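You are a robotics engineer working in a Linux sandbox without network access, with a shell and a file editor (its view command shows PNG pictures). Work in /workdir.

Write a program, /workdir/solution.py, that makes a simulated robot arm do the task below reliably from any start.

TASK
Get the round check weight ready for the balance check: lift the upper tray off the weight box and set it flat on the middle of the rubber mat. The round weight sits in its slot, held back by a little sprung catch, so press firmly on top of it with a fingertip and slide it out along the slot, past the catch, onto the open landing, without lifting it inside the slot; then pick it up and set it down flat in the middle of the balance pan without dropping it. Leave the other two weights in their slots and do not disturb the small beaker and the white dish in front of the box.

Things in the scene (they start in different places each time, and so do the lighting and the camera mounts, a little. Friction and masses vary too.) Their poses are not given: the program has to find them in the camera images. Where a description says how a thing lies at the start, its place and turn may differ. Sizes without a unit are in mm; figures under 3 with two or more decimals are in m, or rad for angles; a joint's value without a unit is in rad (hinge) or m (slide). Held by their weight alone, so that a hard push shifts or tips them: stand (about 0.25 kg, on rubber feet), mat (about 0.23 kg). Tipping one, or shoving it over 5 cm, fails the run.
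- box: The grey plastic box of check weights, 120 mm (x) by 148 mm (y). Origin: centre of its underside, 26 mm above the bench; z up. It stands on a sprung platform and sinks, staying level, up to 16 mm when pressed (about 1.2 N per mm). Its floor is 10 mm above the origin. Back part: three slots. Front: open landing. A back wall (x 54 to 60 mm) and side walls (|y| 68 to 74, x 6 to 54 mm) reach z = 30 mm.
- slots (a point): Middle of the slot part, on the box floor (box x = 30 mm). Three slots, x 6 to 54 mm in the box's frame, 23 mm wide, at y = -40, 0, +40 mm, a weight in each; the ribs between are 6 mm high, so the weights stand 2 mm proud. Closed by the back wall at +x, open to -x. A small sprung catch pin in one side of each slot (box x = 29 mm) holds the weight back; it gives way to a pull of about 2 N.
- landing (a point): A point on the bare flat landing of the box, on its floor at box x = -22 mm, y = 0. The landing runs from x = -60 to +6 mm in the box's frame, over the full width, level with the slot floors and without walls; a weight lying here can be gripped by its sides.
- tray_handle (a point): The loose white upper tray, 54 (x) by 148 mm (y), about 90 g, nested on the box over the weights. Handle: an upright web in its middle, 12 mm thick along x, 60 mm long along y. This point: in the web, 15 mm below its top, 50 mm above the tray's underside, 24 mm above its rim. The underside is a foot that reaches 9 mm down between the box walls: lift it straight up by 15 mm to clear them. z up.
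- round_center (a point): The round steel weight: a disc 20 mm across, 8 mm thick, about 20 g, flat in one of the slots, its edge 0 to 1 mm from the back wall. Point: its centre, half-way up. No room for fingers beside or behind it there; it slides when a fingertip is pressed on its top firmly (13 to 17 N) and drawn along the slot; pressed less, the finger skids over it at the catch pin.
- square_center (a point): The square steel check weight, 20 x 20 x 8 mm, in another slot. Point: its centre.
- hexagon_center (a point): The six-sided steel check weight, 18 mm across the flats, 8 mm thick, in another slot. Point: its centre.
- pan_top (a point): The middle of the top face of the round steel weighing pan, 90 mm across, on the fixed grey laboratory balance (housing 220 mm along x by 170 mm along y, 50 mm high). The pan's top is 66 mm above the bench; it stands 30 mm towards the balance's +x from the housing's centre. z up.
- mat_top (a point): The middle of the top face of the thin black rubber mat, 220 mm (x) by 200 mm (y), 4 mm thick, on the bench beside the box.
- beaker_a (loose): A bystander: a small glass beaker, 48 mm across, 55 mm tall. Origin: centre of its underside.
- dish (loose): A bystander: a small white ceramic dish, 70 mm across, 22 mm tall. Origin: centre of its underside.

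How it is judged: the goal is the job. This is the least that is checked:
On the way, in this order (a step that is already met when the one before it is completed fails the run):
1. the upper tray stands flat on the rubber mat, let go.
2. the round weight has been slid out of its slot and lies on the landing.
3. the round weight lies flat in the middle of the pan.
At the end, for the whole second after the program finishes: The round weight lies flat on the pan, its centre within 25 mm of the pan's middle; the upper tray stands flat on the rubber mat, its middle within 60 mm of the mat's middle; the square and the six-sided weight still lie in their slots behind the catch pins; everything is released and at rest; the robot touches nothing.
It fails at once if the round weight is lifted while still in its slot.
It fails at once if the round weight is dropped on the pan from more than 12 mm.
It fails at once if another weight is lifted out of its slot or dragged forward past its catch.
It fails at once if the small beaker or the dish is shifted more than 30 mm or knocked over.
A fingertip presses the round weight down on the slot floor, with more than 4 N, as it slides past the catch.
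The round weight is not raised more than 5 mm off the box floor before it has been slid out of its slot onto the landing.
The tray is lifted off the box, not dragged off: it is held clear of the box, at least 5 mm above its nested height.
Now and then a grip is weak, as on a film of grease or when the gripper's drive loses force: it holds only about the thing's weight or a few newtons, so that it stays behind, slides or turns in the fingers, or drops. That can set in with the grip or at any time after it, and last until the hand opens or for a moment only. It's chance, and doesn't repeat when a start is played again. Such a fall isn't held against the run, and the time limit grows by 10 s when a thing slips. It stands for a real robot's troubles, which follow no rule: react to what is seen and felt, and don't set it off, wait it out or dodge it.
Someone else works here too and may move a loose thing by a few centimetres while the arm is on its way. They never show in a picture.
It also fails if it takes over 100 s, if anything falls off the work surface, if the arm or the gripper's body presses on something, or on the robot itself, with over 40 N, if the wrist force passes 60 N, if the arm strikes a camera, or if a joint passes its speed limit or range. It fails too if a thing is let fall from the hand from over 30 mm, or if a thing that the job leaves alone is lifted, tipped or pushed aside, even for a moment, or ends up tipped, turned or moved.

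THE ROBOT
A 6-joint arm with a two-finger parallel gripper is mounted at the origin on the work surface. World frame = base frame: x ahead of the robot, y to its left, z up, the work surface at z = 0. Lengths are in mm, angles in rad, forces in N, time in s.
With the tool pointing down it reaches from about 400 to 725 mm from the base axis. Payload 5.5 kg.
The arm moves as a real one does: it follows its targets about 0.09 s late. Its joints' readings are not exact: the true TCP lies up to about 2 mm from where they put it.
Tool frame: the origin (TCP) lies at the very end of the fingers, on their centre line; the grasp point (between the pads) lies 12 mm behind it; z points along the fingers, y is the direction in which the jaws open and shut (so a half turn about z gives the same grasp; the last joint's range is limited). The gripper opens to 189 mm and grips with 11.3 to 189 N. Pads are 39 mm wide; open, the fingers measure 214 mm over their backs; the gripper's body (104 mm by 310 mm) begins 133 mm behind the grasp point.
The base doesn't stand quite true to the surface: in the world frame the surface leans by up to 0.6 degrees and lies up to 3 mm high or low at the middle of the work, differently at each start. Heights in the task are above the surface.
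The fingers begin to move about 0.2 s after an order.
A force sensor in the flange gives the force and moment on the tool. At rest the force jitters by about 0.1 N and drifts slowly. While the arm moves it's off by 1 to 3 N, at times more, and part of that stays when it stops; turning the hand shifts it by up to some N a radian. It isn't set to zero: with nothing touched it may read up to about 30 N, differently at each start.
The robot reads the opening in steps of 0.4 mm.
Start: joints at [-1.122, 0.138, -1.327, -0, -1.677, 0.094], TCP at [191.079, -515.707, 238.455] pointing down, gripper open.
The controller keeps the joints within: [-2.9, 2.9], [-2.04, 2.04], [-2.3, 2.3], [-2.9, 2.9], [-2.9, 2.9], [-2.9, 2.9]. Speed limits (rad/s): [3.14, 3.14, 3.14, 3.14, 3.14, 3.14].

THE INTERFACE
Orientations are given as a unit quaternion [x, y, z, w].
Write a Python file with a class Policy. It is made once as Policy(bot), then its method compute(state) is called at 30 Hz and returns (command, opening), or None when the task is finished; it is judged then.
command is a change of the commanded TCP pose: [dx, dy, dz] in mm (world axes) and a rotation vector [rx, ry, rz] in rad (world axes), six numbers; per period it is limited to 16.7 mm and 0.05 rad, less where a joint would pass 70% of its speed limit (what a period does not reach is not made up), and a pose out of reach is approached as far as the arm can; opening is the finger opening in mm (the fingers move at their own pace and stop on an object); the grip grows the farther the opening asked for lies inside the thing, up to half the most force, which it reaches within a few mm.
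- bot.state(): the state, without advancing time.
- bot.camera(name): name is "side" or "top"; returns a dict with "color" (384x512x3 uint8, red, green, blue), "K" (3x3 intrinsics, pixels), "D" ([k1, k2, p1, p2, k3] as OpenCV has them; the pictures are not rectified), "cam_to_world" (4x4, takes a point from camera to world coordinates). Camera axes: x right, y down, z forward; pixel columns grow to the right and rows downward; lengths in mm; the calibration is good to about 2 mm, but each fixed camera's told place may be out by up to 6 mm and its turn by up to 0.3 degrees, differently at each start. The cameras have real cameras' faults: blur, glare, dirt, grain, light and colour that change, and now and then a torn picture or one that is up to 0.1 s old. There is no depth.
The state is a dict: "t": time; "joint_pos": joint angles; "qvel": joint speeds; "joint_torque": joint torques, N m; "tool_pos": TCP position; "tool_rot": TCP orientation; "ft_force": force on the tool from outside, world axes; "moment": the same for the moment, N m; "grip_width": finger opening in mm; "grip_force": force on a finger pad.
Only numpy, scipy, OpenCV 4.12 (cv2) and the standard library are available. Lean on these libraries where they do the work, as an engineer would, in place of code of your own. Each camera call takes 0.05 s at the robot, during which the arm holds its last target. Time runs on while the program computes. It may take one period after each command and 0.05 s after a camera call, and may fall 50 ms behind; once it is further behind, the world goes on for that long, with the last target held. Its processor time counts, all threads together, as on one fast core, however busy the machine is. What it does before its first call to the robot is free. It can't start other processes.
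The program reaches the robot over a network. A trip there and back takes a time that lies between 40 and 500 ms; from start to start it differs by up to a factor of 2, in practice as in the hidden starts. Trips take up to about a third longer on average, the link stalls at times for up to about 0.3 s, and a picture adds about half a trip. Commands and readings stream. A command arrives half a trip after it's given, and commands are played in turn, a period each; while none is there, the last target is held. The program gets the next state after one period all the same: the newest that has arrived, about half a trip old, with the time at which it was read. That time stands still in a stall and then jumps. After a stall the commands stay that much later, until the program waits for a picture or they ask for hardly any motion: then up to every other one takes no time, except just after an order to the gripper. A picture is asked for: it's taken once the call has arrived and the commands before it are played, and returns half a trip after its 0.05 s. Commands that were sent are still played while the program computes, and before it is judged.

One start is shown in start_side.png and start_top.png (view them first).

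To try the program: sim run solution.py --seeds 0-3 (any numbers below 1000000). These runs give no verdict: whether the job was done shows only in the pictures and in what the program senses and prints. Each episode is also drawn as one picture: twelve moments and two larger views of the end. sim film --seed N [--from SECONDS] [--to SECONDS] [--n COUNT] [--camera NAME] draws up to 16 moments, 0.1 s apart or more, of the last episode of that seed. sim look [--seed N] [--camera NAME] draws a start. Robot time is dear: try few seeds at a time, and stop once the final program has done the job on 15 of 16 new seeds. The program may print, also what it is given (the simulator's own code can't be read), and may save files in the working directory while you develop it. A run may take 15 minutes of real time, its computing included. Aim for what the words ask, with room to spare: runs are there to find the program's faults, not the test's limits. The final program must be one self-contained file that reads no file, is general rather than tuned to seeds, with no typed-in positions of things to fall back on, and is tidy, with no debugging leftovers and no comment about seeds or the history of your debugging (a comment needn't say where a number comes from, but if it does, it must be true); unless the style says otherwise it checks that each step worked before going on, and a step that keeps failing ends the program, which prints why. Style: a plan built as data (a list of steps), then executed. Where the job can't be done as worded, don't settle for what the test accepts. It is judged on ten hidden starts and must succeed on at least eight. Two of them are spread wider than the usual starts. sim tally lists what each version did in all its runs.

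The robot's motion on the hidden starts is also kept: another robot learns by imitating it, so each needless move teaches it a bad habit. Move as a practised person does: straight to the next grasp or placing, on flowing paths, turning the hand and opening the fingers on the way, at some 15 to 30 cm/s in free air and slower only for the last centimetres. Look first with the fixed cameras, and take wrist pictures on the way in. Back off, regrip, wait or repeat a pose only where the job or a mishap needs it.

View /workdir/start_side.png

View /workdir/start_top.png

```bash
cd /workdir; ls -la; sim --help; sim run --help; sim look --help; sim film --help; nproc; python3 -c "import cv2,scipy,numpy;print(cv2.__version__,scipy.__version__,numpy.__version__)"
```

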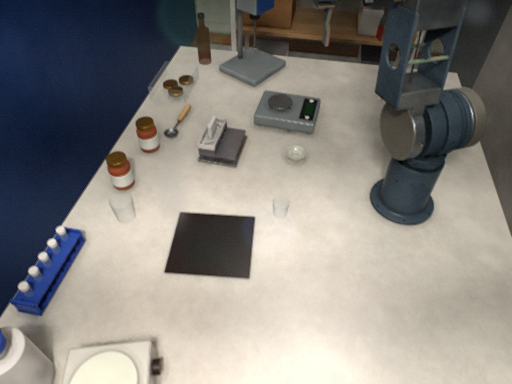

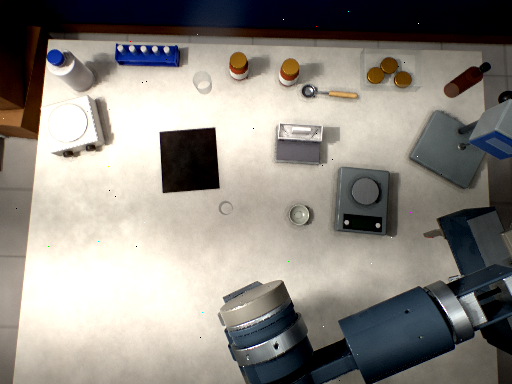

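```text
total 548
drwxr-xr-x  3 agent agent   4096 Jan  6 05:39 .
drwxr-xr-x 23 root  root    4096 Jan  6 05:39 ..
drwxr-xr-x  2 agent agent   4096 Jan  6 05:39 pics
-rw-r--r--  1 agent agent 286525 Jan  1  1970 start_side.png
-rw-r--r--  1 agent agent 261905 Jan  1  1970 start_top.png
usage: sim [-h] {run,look,film,tally} ...

positional arguments:
  {run,look,film,tally}

options:
  -h, --help            show this help message and exit
usage: sim run [-h] [--seeds SEEDS] [--film] program

positional arguments:
  program

options:
  -h, --help     show this help message and exit
  --seeds SEEDS
  --film
usage: sim look [-h] [--seed SEED] [--camera CAMERA]

options:
  -h, --help       show this help message and exit
  --seed SEED
  --camera CAMERA
usage: sim film [-h] [--seed SEED] [--from START] [--to STOP] [--n N]
                [--camera CAMERA]

options:
  -h, --help       show this help message and exit
  --seed SEED
  --from START
  --to STOP
  --n N
  --camera CAMERA
4
4.12.0 1.16.1 2.3.5
```

```bash
cd /workdir; mkdir -p data; cat > cap.py <<'E'
import numpy as np, pickle, time, os
class Policy:
    def __init__(s,bot):
        s.bot=bot
    def compute(s,st):
        d={'st':st,'side':[],'top':[]}
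        for i in range(3):
            for c in ('top','side'):
                d[c].append(s.bot.camera(c))
                print(c,s.bot.state()['t'])
        print(st)
        for c in ('top','side'): print({k:v for k,v in d[c][0].items() if k!='color'})
        n=len(os.listdir('/workdir/data'))
        pickle.dump(d,open('/workdir/data/cap_%d_%d.pkl'%(time.time()*1000,os.getpid()),'wb'))
        return None
E
time sim run cap.py --seeds 0-1; ls data pics; sim tally
```

```text
seed 0: ran (2.78 s)
  peaks (forces smoothed over 0.04 s; joint_speed as a share of its limit): {'wrist_N': 0.04, 'joint_speed': 0.0}
  printed:
    top 0.1667
    side 0.4333
    top 0.6667
    side 0.9167
    top 1.1917
    side 1.4083
    {'t': 0.0, 'joint_pos': array([-1.12239968e+00,  1.37975530e-01, -1.32780736e+00,  1.10101562e-04,
           -1.67670366e+00,  9.35971254e-02]), 'qvel': array([ 3.13079791e-04, -1.68824545e-04, -1.02537669e-03, -1.42089628e-04,
            7.96635996e-05, -1.36567716e-05]), 'joint_torque': array([-1.43189555e-01, -6.98580780e+01,  4.43144200e+01, -3.32277719e+00,
            7.30396462e-02,  2.94501898e-03]), 'tool_pos': array([ 191.05818734, -515.54253391,  238.0353675 ]), 'tool_rot': array([ 8.20796253e-01, -5.71220893e-01, -3.62173604e-04, -2.67565655e-04]), 'ft_force': array([ 2.67040464,  4.54118186, -7.56875759]), 'moment': array([ 0.14944173, -0.01784516,  0.04300951]), 'grip_force': 0.0, 'grip_width': 188.682}
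    {'K': array([[391.672,   0.   , 253.028],
           [  0.   , 391.672, 173.652],
           [  0.   ,   0.   ,   1.   ]]), 'D': array([0., 0., 0., 0., 0.]), 'cam_to_world': array([[ 1.09984056e-02, -9.90072335e-01,  1.40127820e-01,
             2.82505755e+02],
           [-9.99926062e-01, -1.01627812e-02,  6.67750284e-03,
             1.27866528e+01],
           [-5.18712245e-03, -1.40190901e-01, -9.90110905e-01,
             1.35869934e+03],
           [ 0.00000000e+00,  0.00000000e+00,  0.00000000e+00,
             1.00000000e+00]])}
    {'K': array([[391.672,   0.   , 253.028],
           [  0.   , 391.672, 173.652],
           [  0.   ,   0.   ,   1.   ]]), 'D': array([0., 0., 0., 0., 0.]), 'cam_to_world': array([[-9.79998229e-01, -1.38167331e-01,  1.43224508e-01,
             2.98879631e+02],
           [-1.98974221e-01,  6.93193653e-01, -6.92742245e-01,
             8.24457378e+02],
           [-3.56797273e-03, -7.07384159e-01, -7.06820290e-01,
             9.05363668e+02],
           [ 0.00000000e+00,  0.00000000e+00,  0.00000000e+00,
             1.00000000e+00]])}
seed 1: ran (2.38 s)
  peaks (forces smoothed over 0.04 s; joint_speed as a share of its limit): {'wrist_N': 0.05, 'joint_speed': 0.0}
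  printed:
    top 0.1333
    side 0.3083
    top 0.5083
    side 0.6833
    top 0.8667
    side 1.05
    {'t': 0.0, 'joint_pos': array([-1.12240391e+00,  1.37977891e-01, -1.32780914e+00,  1.04885376e-04,
           -1.67670233e+00,  9.36006475e-02]), 'qvel': array([-1.46326122e-04,  1.95288700e-04, -6.40557075e-04, -6.77807803e-05,
            1.06973048e-03,  6.91099094e-04]), 'joint_torque': array([ 4.15737923e-01, -7.00348304e+01,  4.43064513e+01, -2.48972440e+00,
            6.27392321e-02,  6.68539346e-03]), 'tool_pos': array([ 191.05365154, -515.54415754,  238.03352466]), 'tool_rot': array([ 8.20793879e-01, -5.71224303e-01, -3.64671911e-04, -2.65998637e-04]), 'ft_force': array([ 0.51288587, -4.75085557, -1.96308208]), 'moment': array([0.01776268, 0.00572239, 0.00692875]), 'grip_force': 0.0, 'grip_width': 188.682}
    {'K': array([[391.672,   0.   , 253.028],
           [  0.   , 391.672, 173.652],
           [  0.   ,   0.   ,   1.   ]]), 'D': array([0., 0., 0., 0., 0.]), 'cam_to_world': array([[ 1.44062933e-02, -9.90552455e-01,  1.36375558e-01,
             2.92710901e+02],
           [-9.99614284e-01, -1.75063181e-02, -2.15595069e-02,
             4.17578411e+01],
           [ 2.37432564e-02, -1.36012363e-01, -9.90422584e-01,
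             1.33925949e+03],
           [ 0.00000000e+00,  0.00000000e+00,  0.00000000e+00,
             1.00000000e+00]])}
    {'K': array([[391.672,   0.   , 253.028],
           [  0.   , 391.672, 173.652],
           [  0.   ,   0.   ,   1.   ]]), 'D': array([0., 0., 0., 0., 0.]), 'cam_to_world': array([[-9.86630721e-01, -1.19058586e-01,  1.11287345e-01,
             3.22605601e+02],
           [-1.62821570e-01,  6.90798177e-01, -7.04476412e-01,
             8.27408640e+02],
           [ 6.99687059e-03, -7.13178050e-01, -7.00948010e-01,
             8.94654611e+02],
           [ 0.00000000e+00,  0.00000000e+00,  0.00000000e+00,
             1.00000000e+00]])}
2 run
data:
cap_1799213991805_865.pkl
cap_1799213991919_866.pkl

pics:
version 1, cap.py: 2 runs, on seeds 0-1; peak wrist force 0 N, highest fall 0 mm, largest shift of a thing to be left alone 0 mm
The program as it stands hasn't run.

real	0m7.015s
user	0m0.024s
sys	0m0.008s
```

```bash
cd /workdir; sim look --seed 2; sim look --seed 3 --camera top; ls pics; cat > v.py <<'E'
import pickle,glob,cv2,numpy as np
fs=sorted(glob.glob('data/cap*'))
rows=[]
for f in fs:
    d=pickle.load(open(f,'rb'))
    rows.append(np.hstack([d['top'][0]['color'],d['side'][0]['color']]))
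cv2.imwrite('pics/a.png',cv2.resize(np.vstack(rows)[...,::-1],None,fx=1.6,fy=1.6,interpolation=cv2.INTER_CUBIC))
E
python3 v.py
```

View /workdir/pics/a.png

```text
picture: /workdir/pics/look_1.png
picture: /workdir/pics/look_2.png
look_1.png
look_2.png
```

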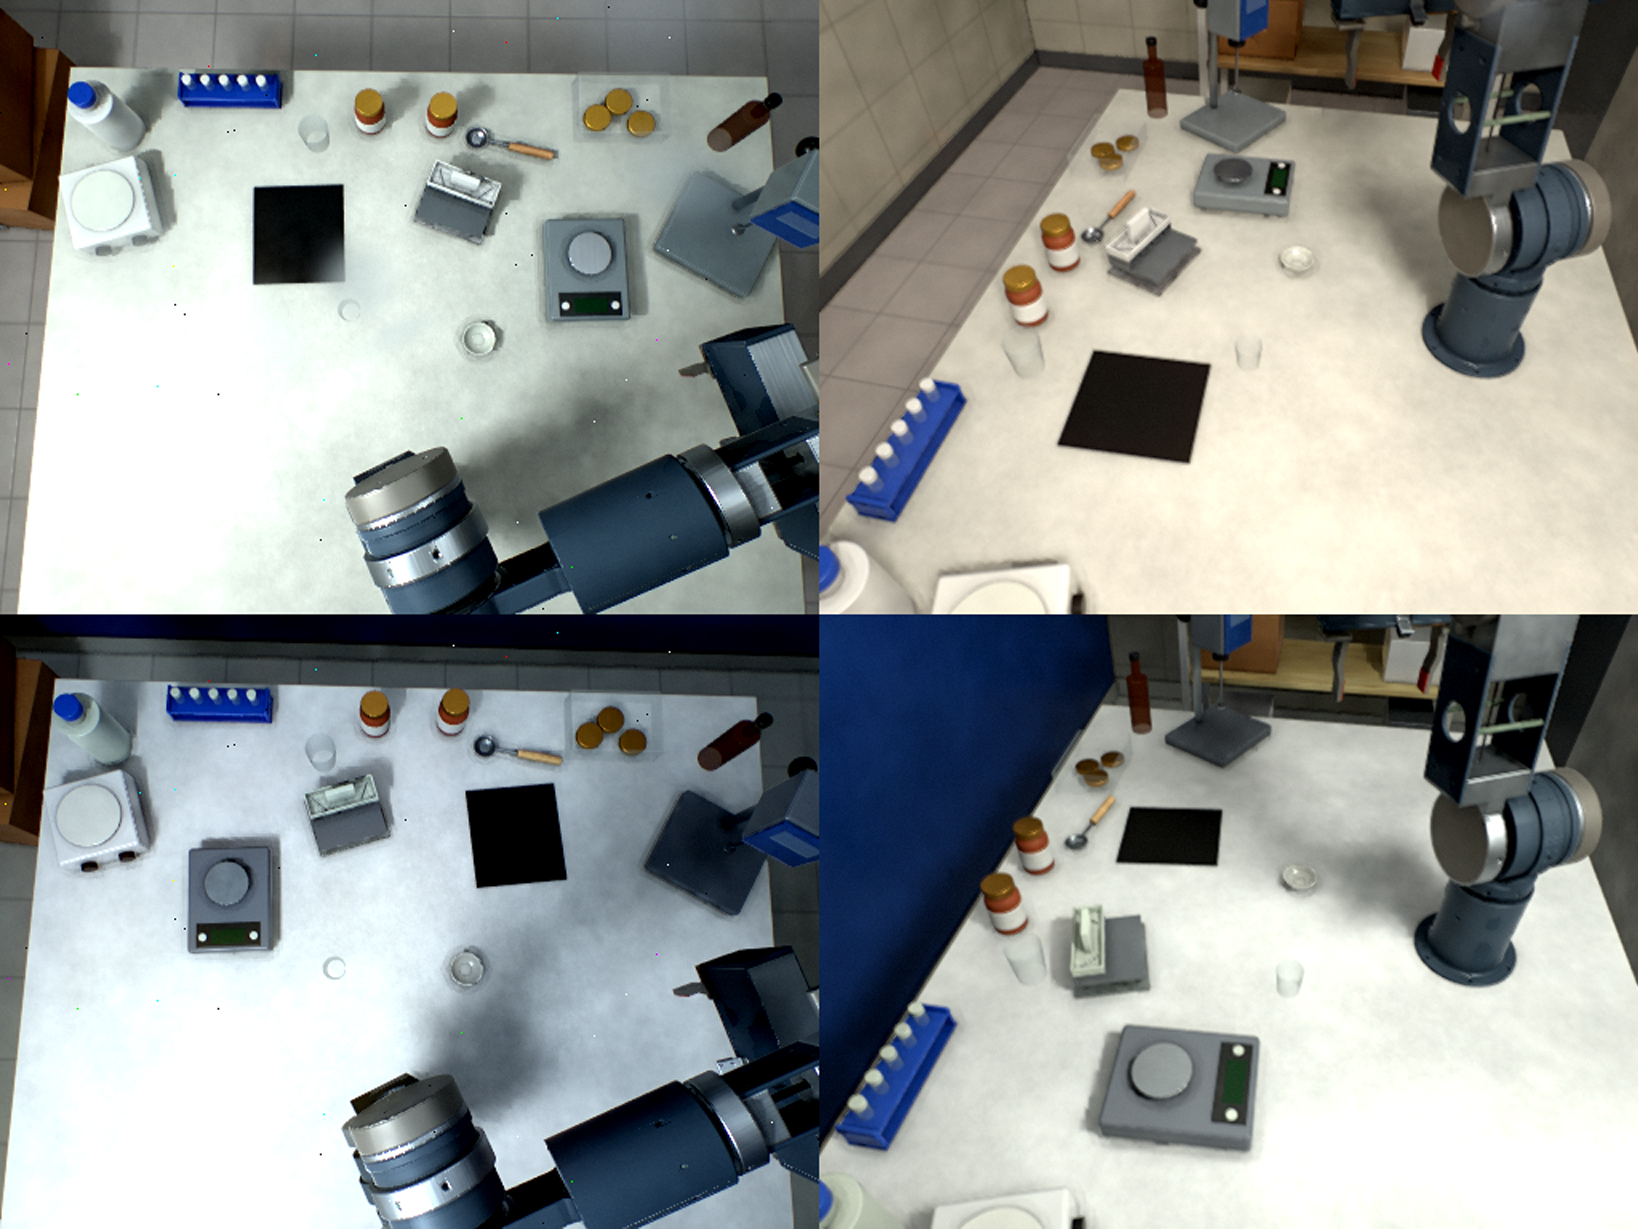

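```bash
cd /workdir; cat > v.py <<'E'
import pickle,glob,cv2,numpy as np
fs=sorted(glob.glob('data/cap*'))
rows=[]
for f,cs in zip(fs,[((287,125),(208,155)),((216,125),(181,210))]):
    d=pickle.load(open(f,'rb'))
    r=[]
    for c,(u,v) in zip(('top','side'),cs):
        im=d[c][0]['color'][v-40:v+40,u-40:u+40]
        r.append(cv2.resize(im,None,fx=9,fy=9,interpolation=cv2.INTER_CUBIC))
    rows.append(np.hstack(r))
cv2.imwrite('pics/a.png',np.vstack(rows)[...,::-1])
E
python3 v.py
```

View /workdir/pics/a.png

View /workdir/pics/look_1.png

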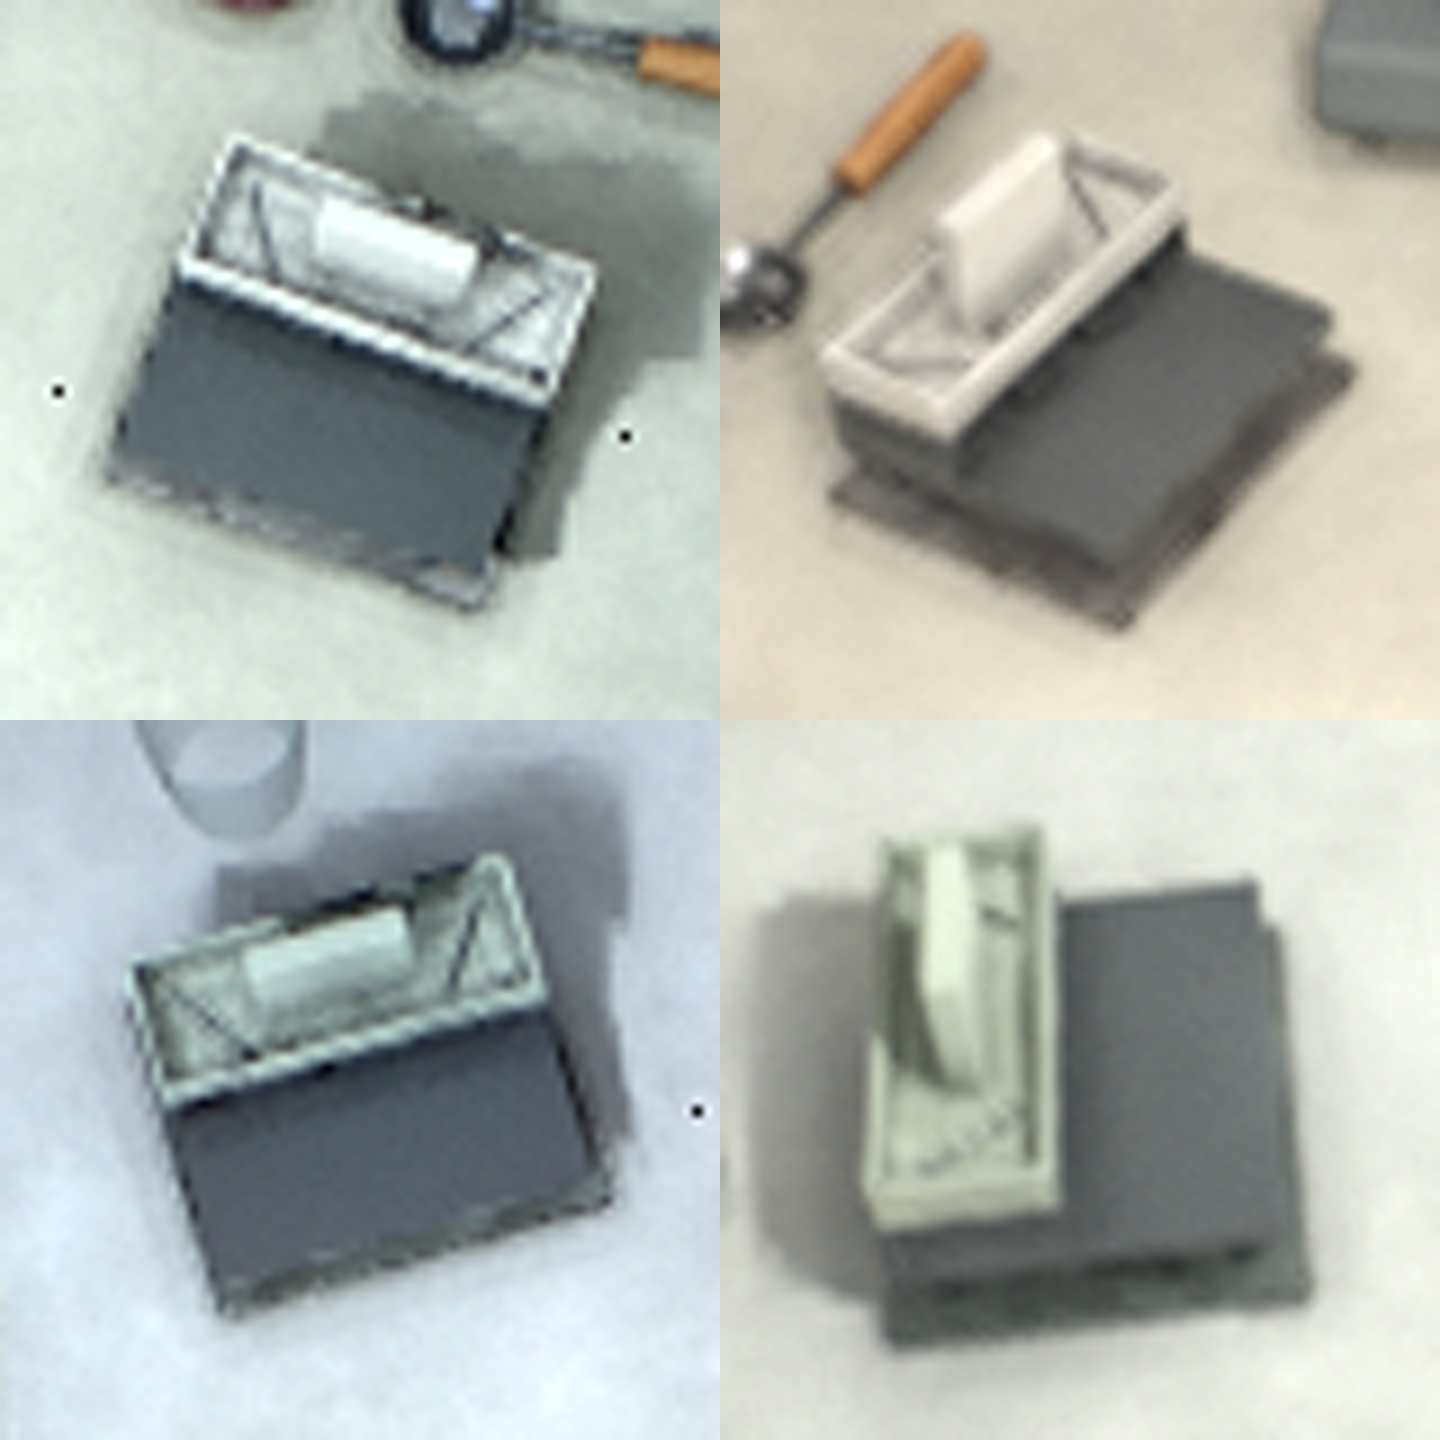

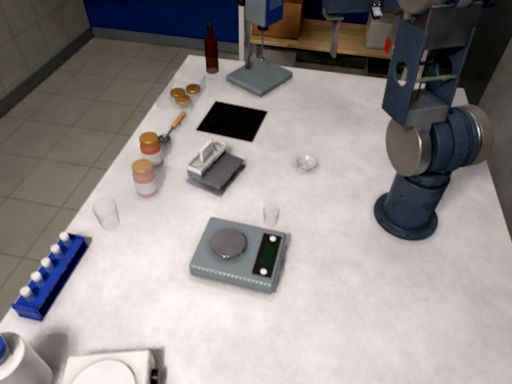

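```bash
cd /workdir; for s in $(seq 4 19); do sim look --seed $s --camera top >/dev/null; done; ls pics; python3 -c "
import cv2,numpy as np
ims=[cv2.imread('pics/look_%d.png'%i) for i in range(3,19)]
print(ims[0].shape)
cv2.imwrite('pics/a.png',np.vstack([np.hstack(ims[i*4:i*4+4]) for i in range(4)]))"
```

View /workdir/pics/a.png

```text
a.png
look_1.png
look_10.png
look_11.png
look_12.png
look_13.png
look_14.png
look_15.png
look_16.png
look_17.png
look_18.png
look_2.png
look_3.png
look_4.png
look_5.png
look_6.png
look_7.png
look_8.png
look_9.png
(384, 512, 3)
```

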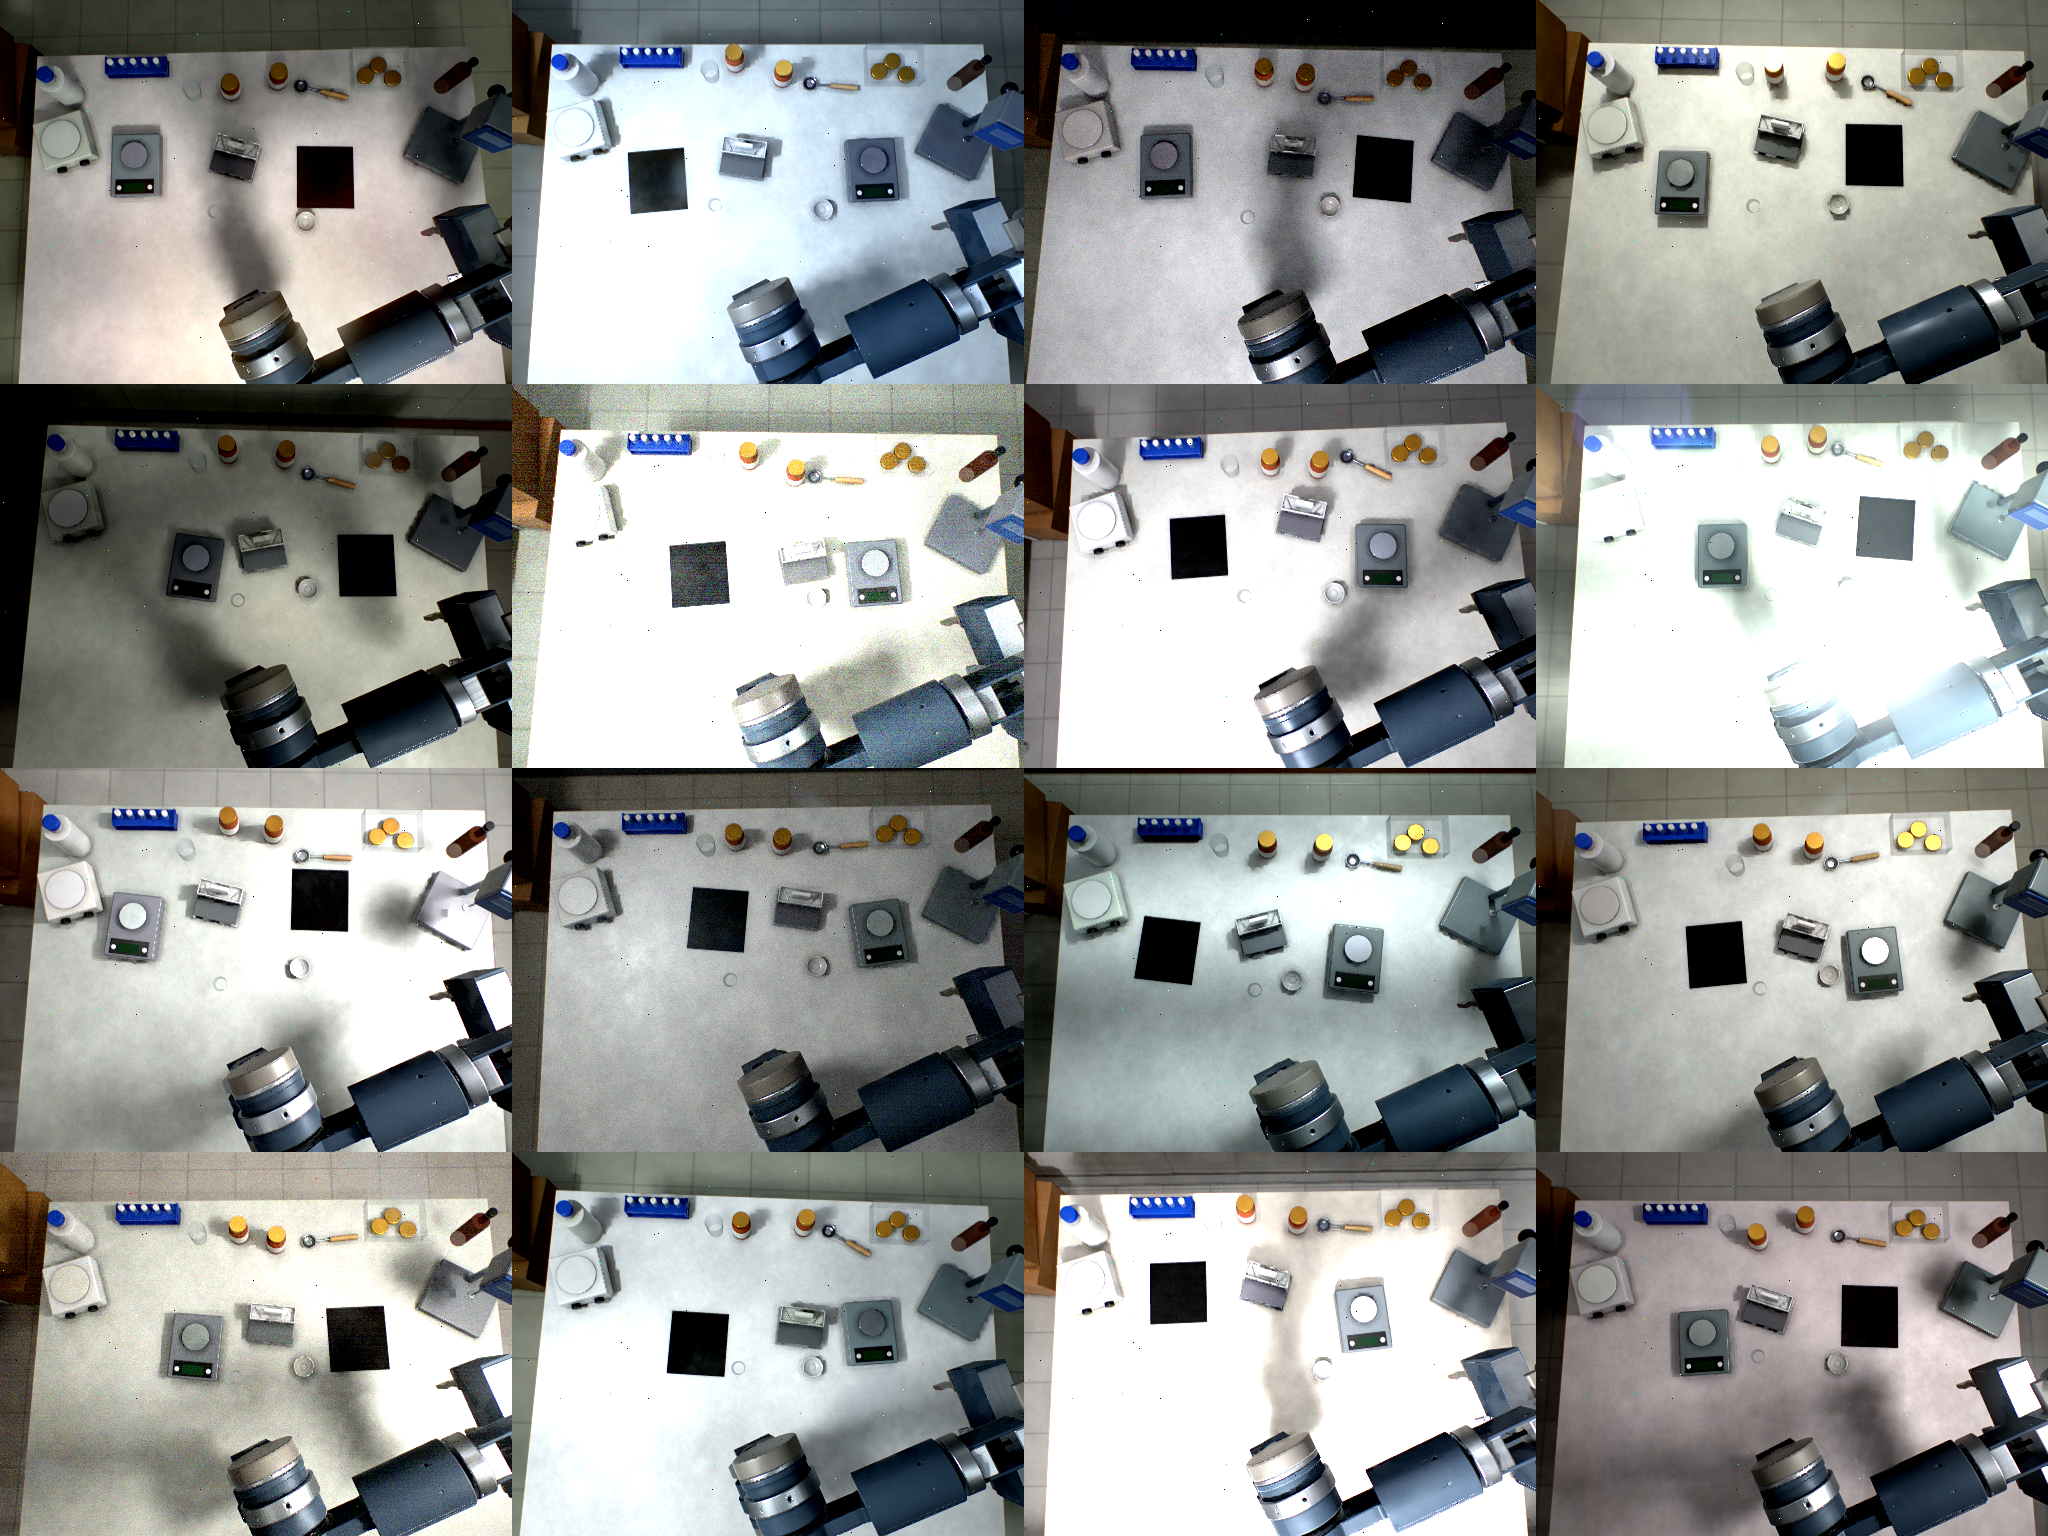

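```bash
cd /workdir; cat > per0.py <<'E'
import numpy as np, cv2
class View:
    def __init__(s,shot):
        s.rgb=shot['color']; s.K=np.asarray(shot['K']); s.D=np.asarray(shot['D'],float)
        T=np.asarray(shot['cam_to_world']); s.R=T[:3,:3]; s.eye=T[:3,3]
    def project(s,p):
        c=(np.asarray(p,float)-s.eye)@s.R
        return c[...,:2]/c[...,2:]*s.K[0,0]+s.K[:2,2]
RES=3.0
X=np.arange(280,860,RES); Y=np.arange(-700,700,RES)
def ortho(v,z):
    g=np.stack(np.broadcast_arrays(X[:,None],Y[None,:],z),-1)
    uv=v.project(g).astype(np.float32)
    gray=cv2.medianBlur(cv2.cvtColor(v.rgb,cv2.COLOR_RGB2GRAY),3).astype(np.float32)
    return cv2.remap(np.log(gray+15),uv[...,0],uv[...,1],cv2.INTER_LINEAR,borderMode=cv2.BORDER_REPLICATE)
def grad(im,s=1.0):
    im=cv2.GaussianBlur(im,(0,0),s)
    return np.dstack([cv2.Sobel(im,cv2.CV_32F,1,0),cv2.Sobel(im,cv2.CV_32F,0,1)])/8
def rect(x0,x1,y0,y1): return np.array([[x0,y0],[x1,y0],[x1,y1],[x0,y1]],float)
A=np.linspace(0,2*np.pi,24,endpoint=False)
PL={'mat':(4,[(rect(-110,110,-100,100),0)]),
    'balance':(50,[(rect(-110,110,-85,85),.4),(rect(-95,-45,-65,65),0)]),
    'box':(45,[(rect(-64,8,-74,74),0)])}
def coarse(v,name):
    z,shapes=PL[name]
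    g=grad(ortho(v,z)); g/=np.linalg.norm(g,axis=2,keepdims=True)+0.03
    best=[]
    n=int((165 if name!='box' else 110)/RES)
    for yaw in np.radians(np.arange(-44,45,4)):
        c,s=np.cos(yaw),np.sin(yaw)
        t=np.ones((2*n+1,2*n+1),np.float32)
        for poly,val in shapes:
            p=poly@np.array([[c,s],[-s,c]])/RES+n
            cv2.fillConvexPoly(t,np.round(p[:,::-1]*16).astype(np.int32),val,shift=4)
        tg=grad(t); tg/=np.linalg.norm(tg,axis=2).sum()
        sc=cv2.matchTemplate(g,tg,cv2.TM_CCORR)
        _,m,_,(j,i)=cv2.minMaxLoc(sc)
        best.append((m,X[i+n],Y[j+n],yaw))
    return max(best)
if __name__=='__main__':
    import pickle,glob,time
    for f in sorted(glob.glob('data/cap*')):
        d=pickle.load(open(f,'rb')); v=View(d['top'][0])
        for n in PL:
            t=time.time();print(n,np.round(coarse(v,n),2),time.time()-t)
E
python3 per0.py
```

```text
mat [8.50e-01 5.71e+02 2.60e+02 7.00e-02] 0.17264604568481445
balance [   0.54  493.   -391.      0.  ] 0.16535496711730957
box [ 6.50e-01  6.37e+02 -9.40e+01 -3.50e-01] 0.22936081886291504
mat [ 8.70e-01  6.10e+02 -2.26e+02  1.40e-01] 0.15746402740478516
balance [5.60e-01 4.54e+02 3.71e+02 7.00e-02] 0.1541135311126709
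box [6.30e-01 6.37e+02 1.37e+02 2.80e-01] 0.21223139762878418
```

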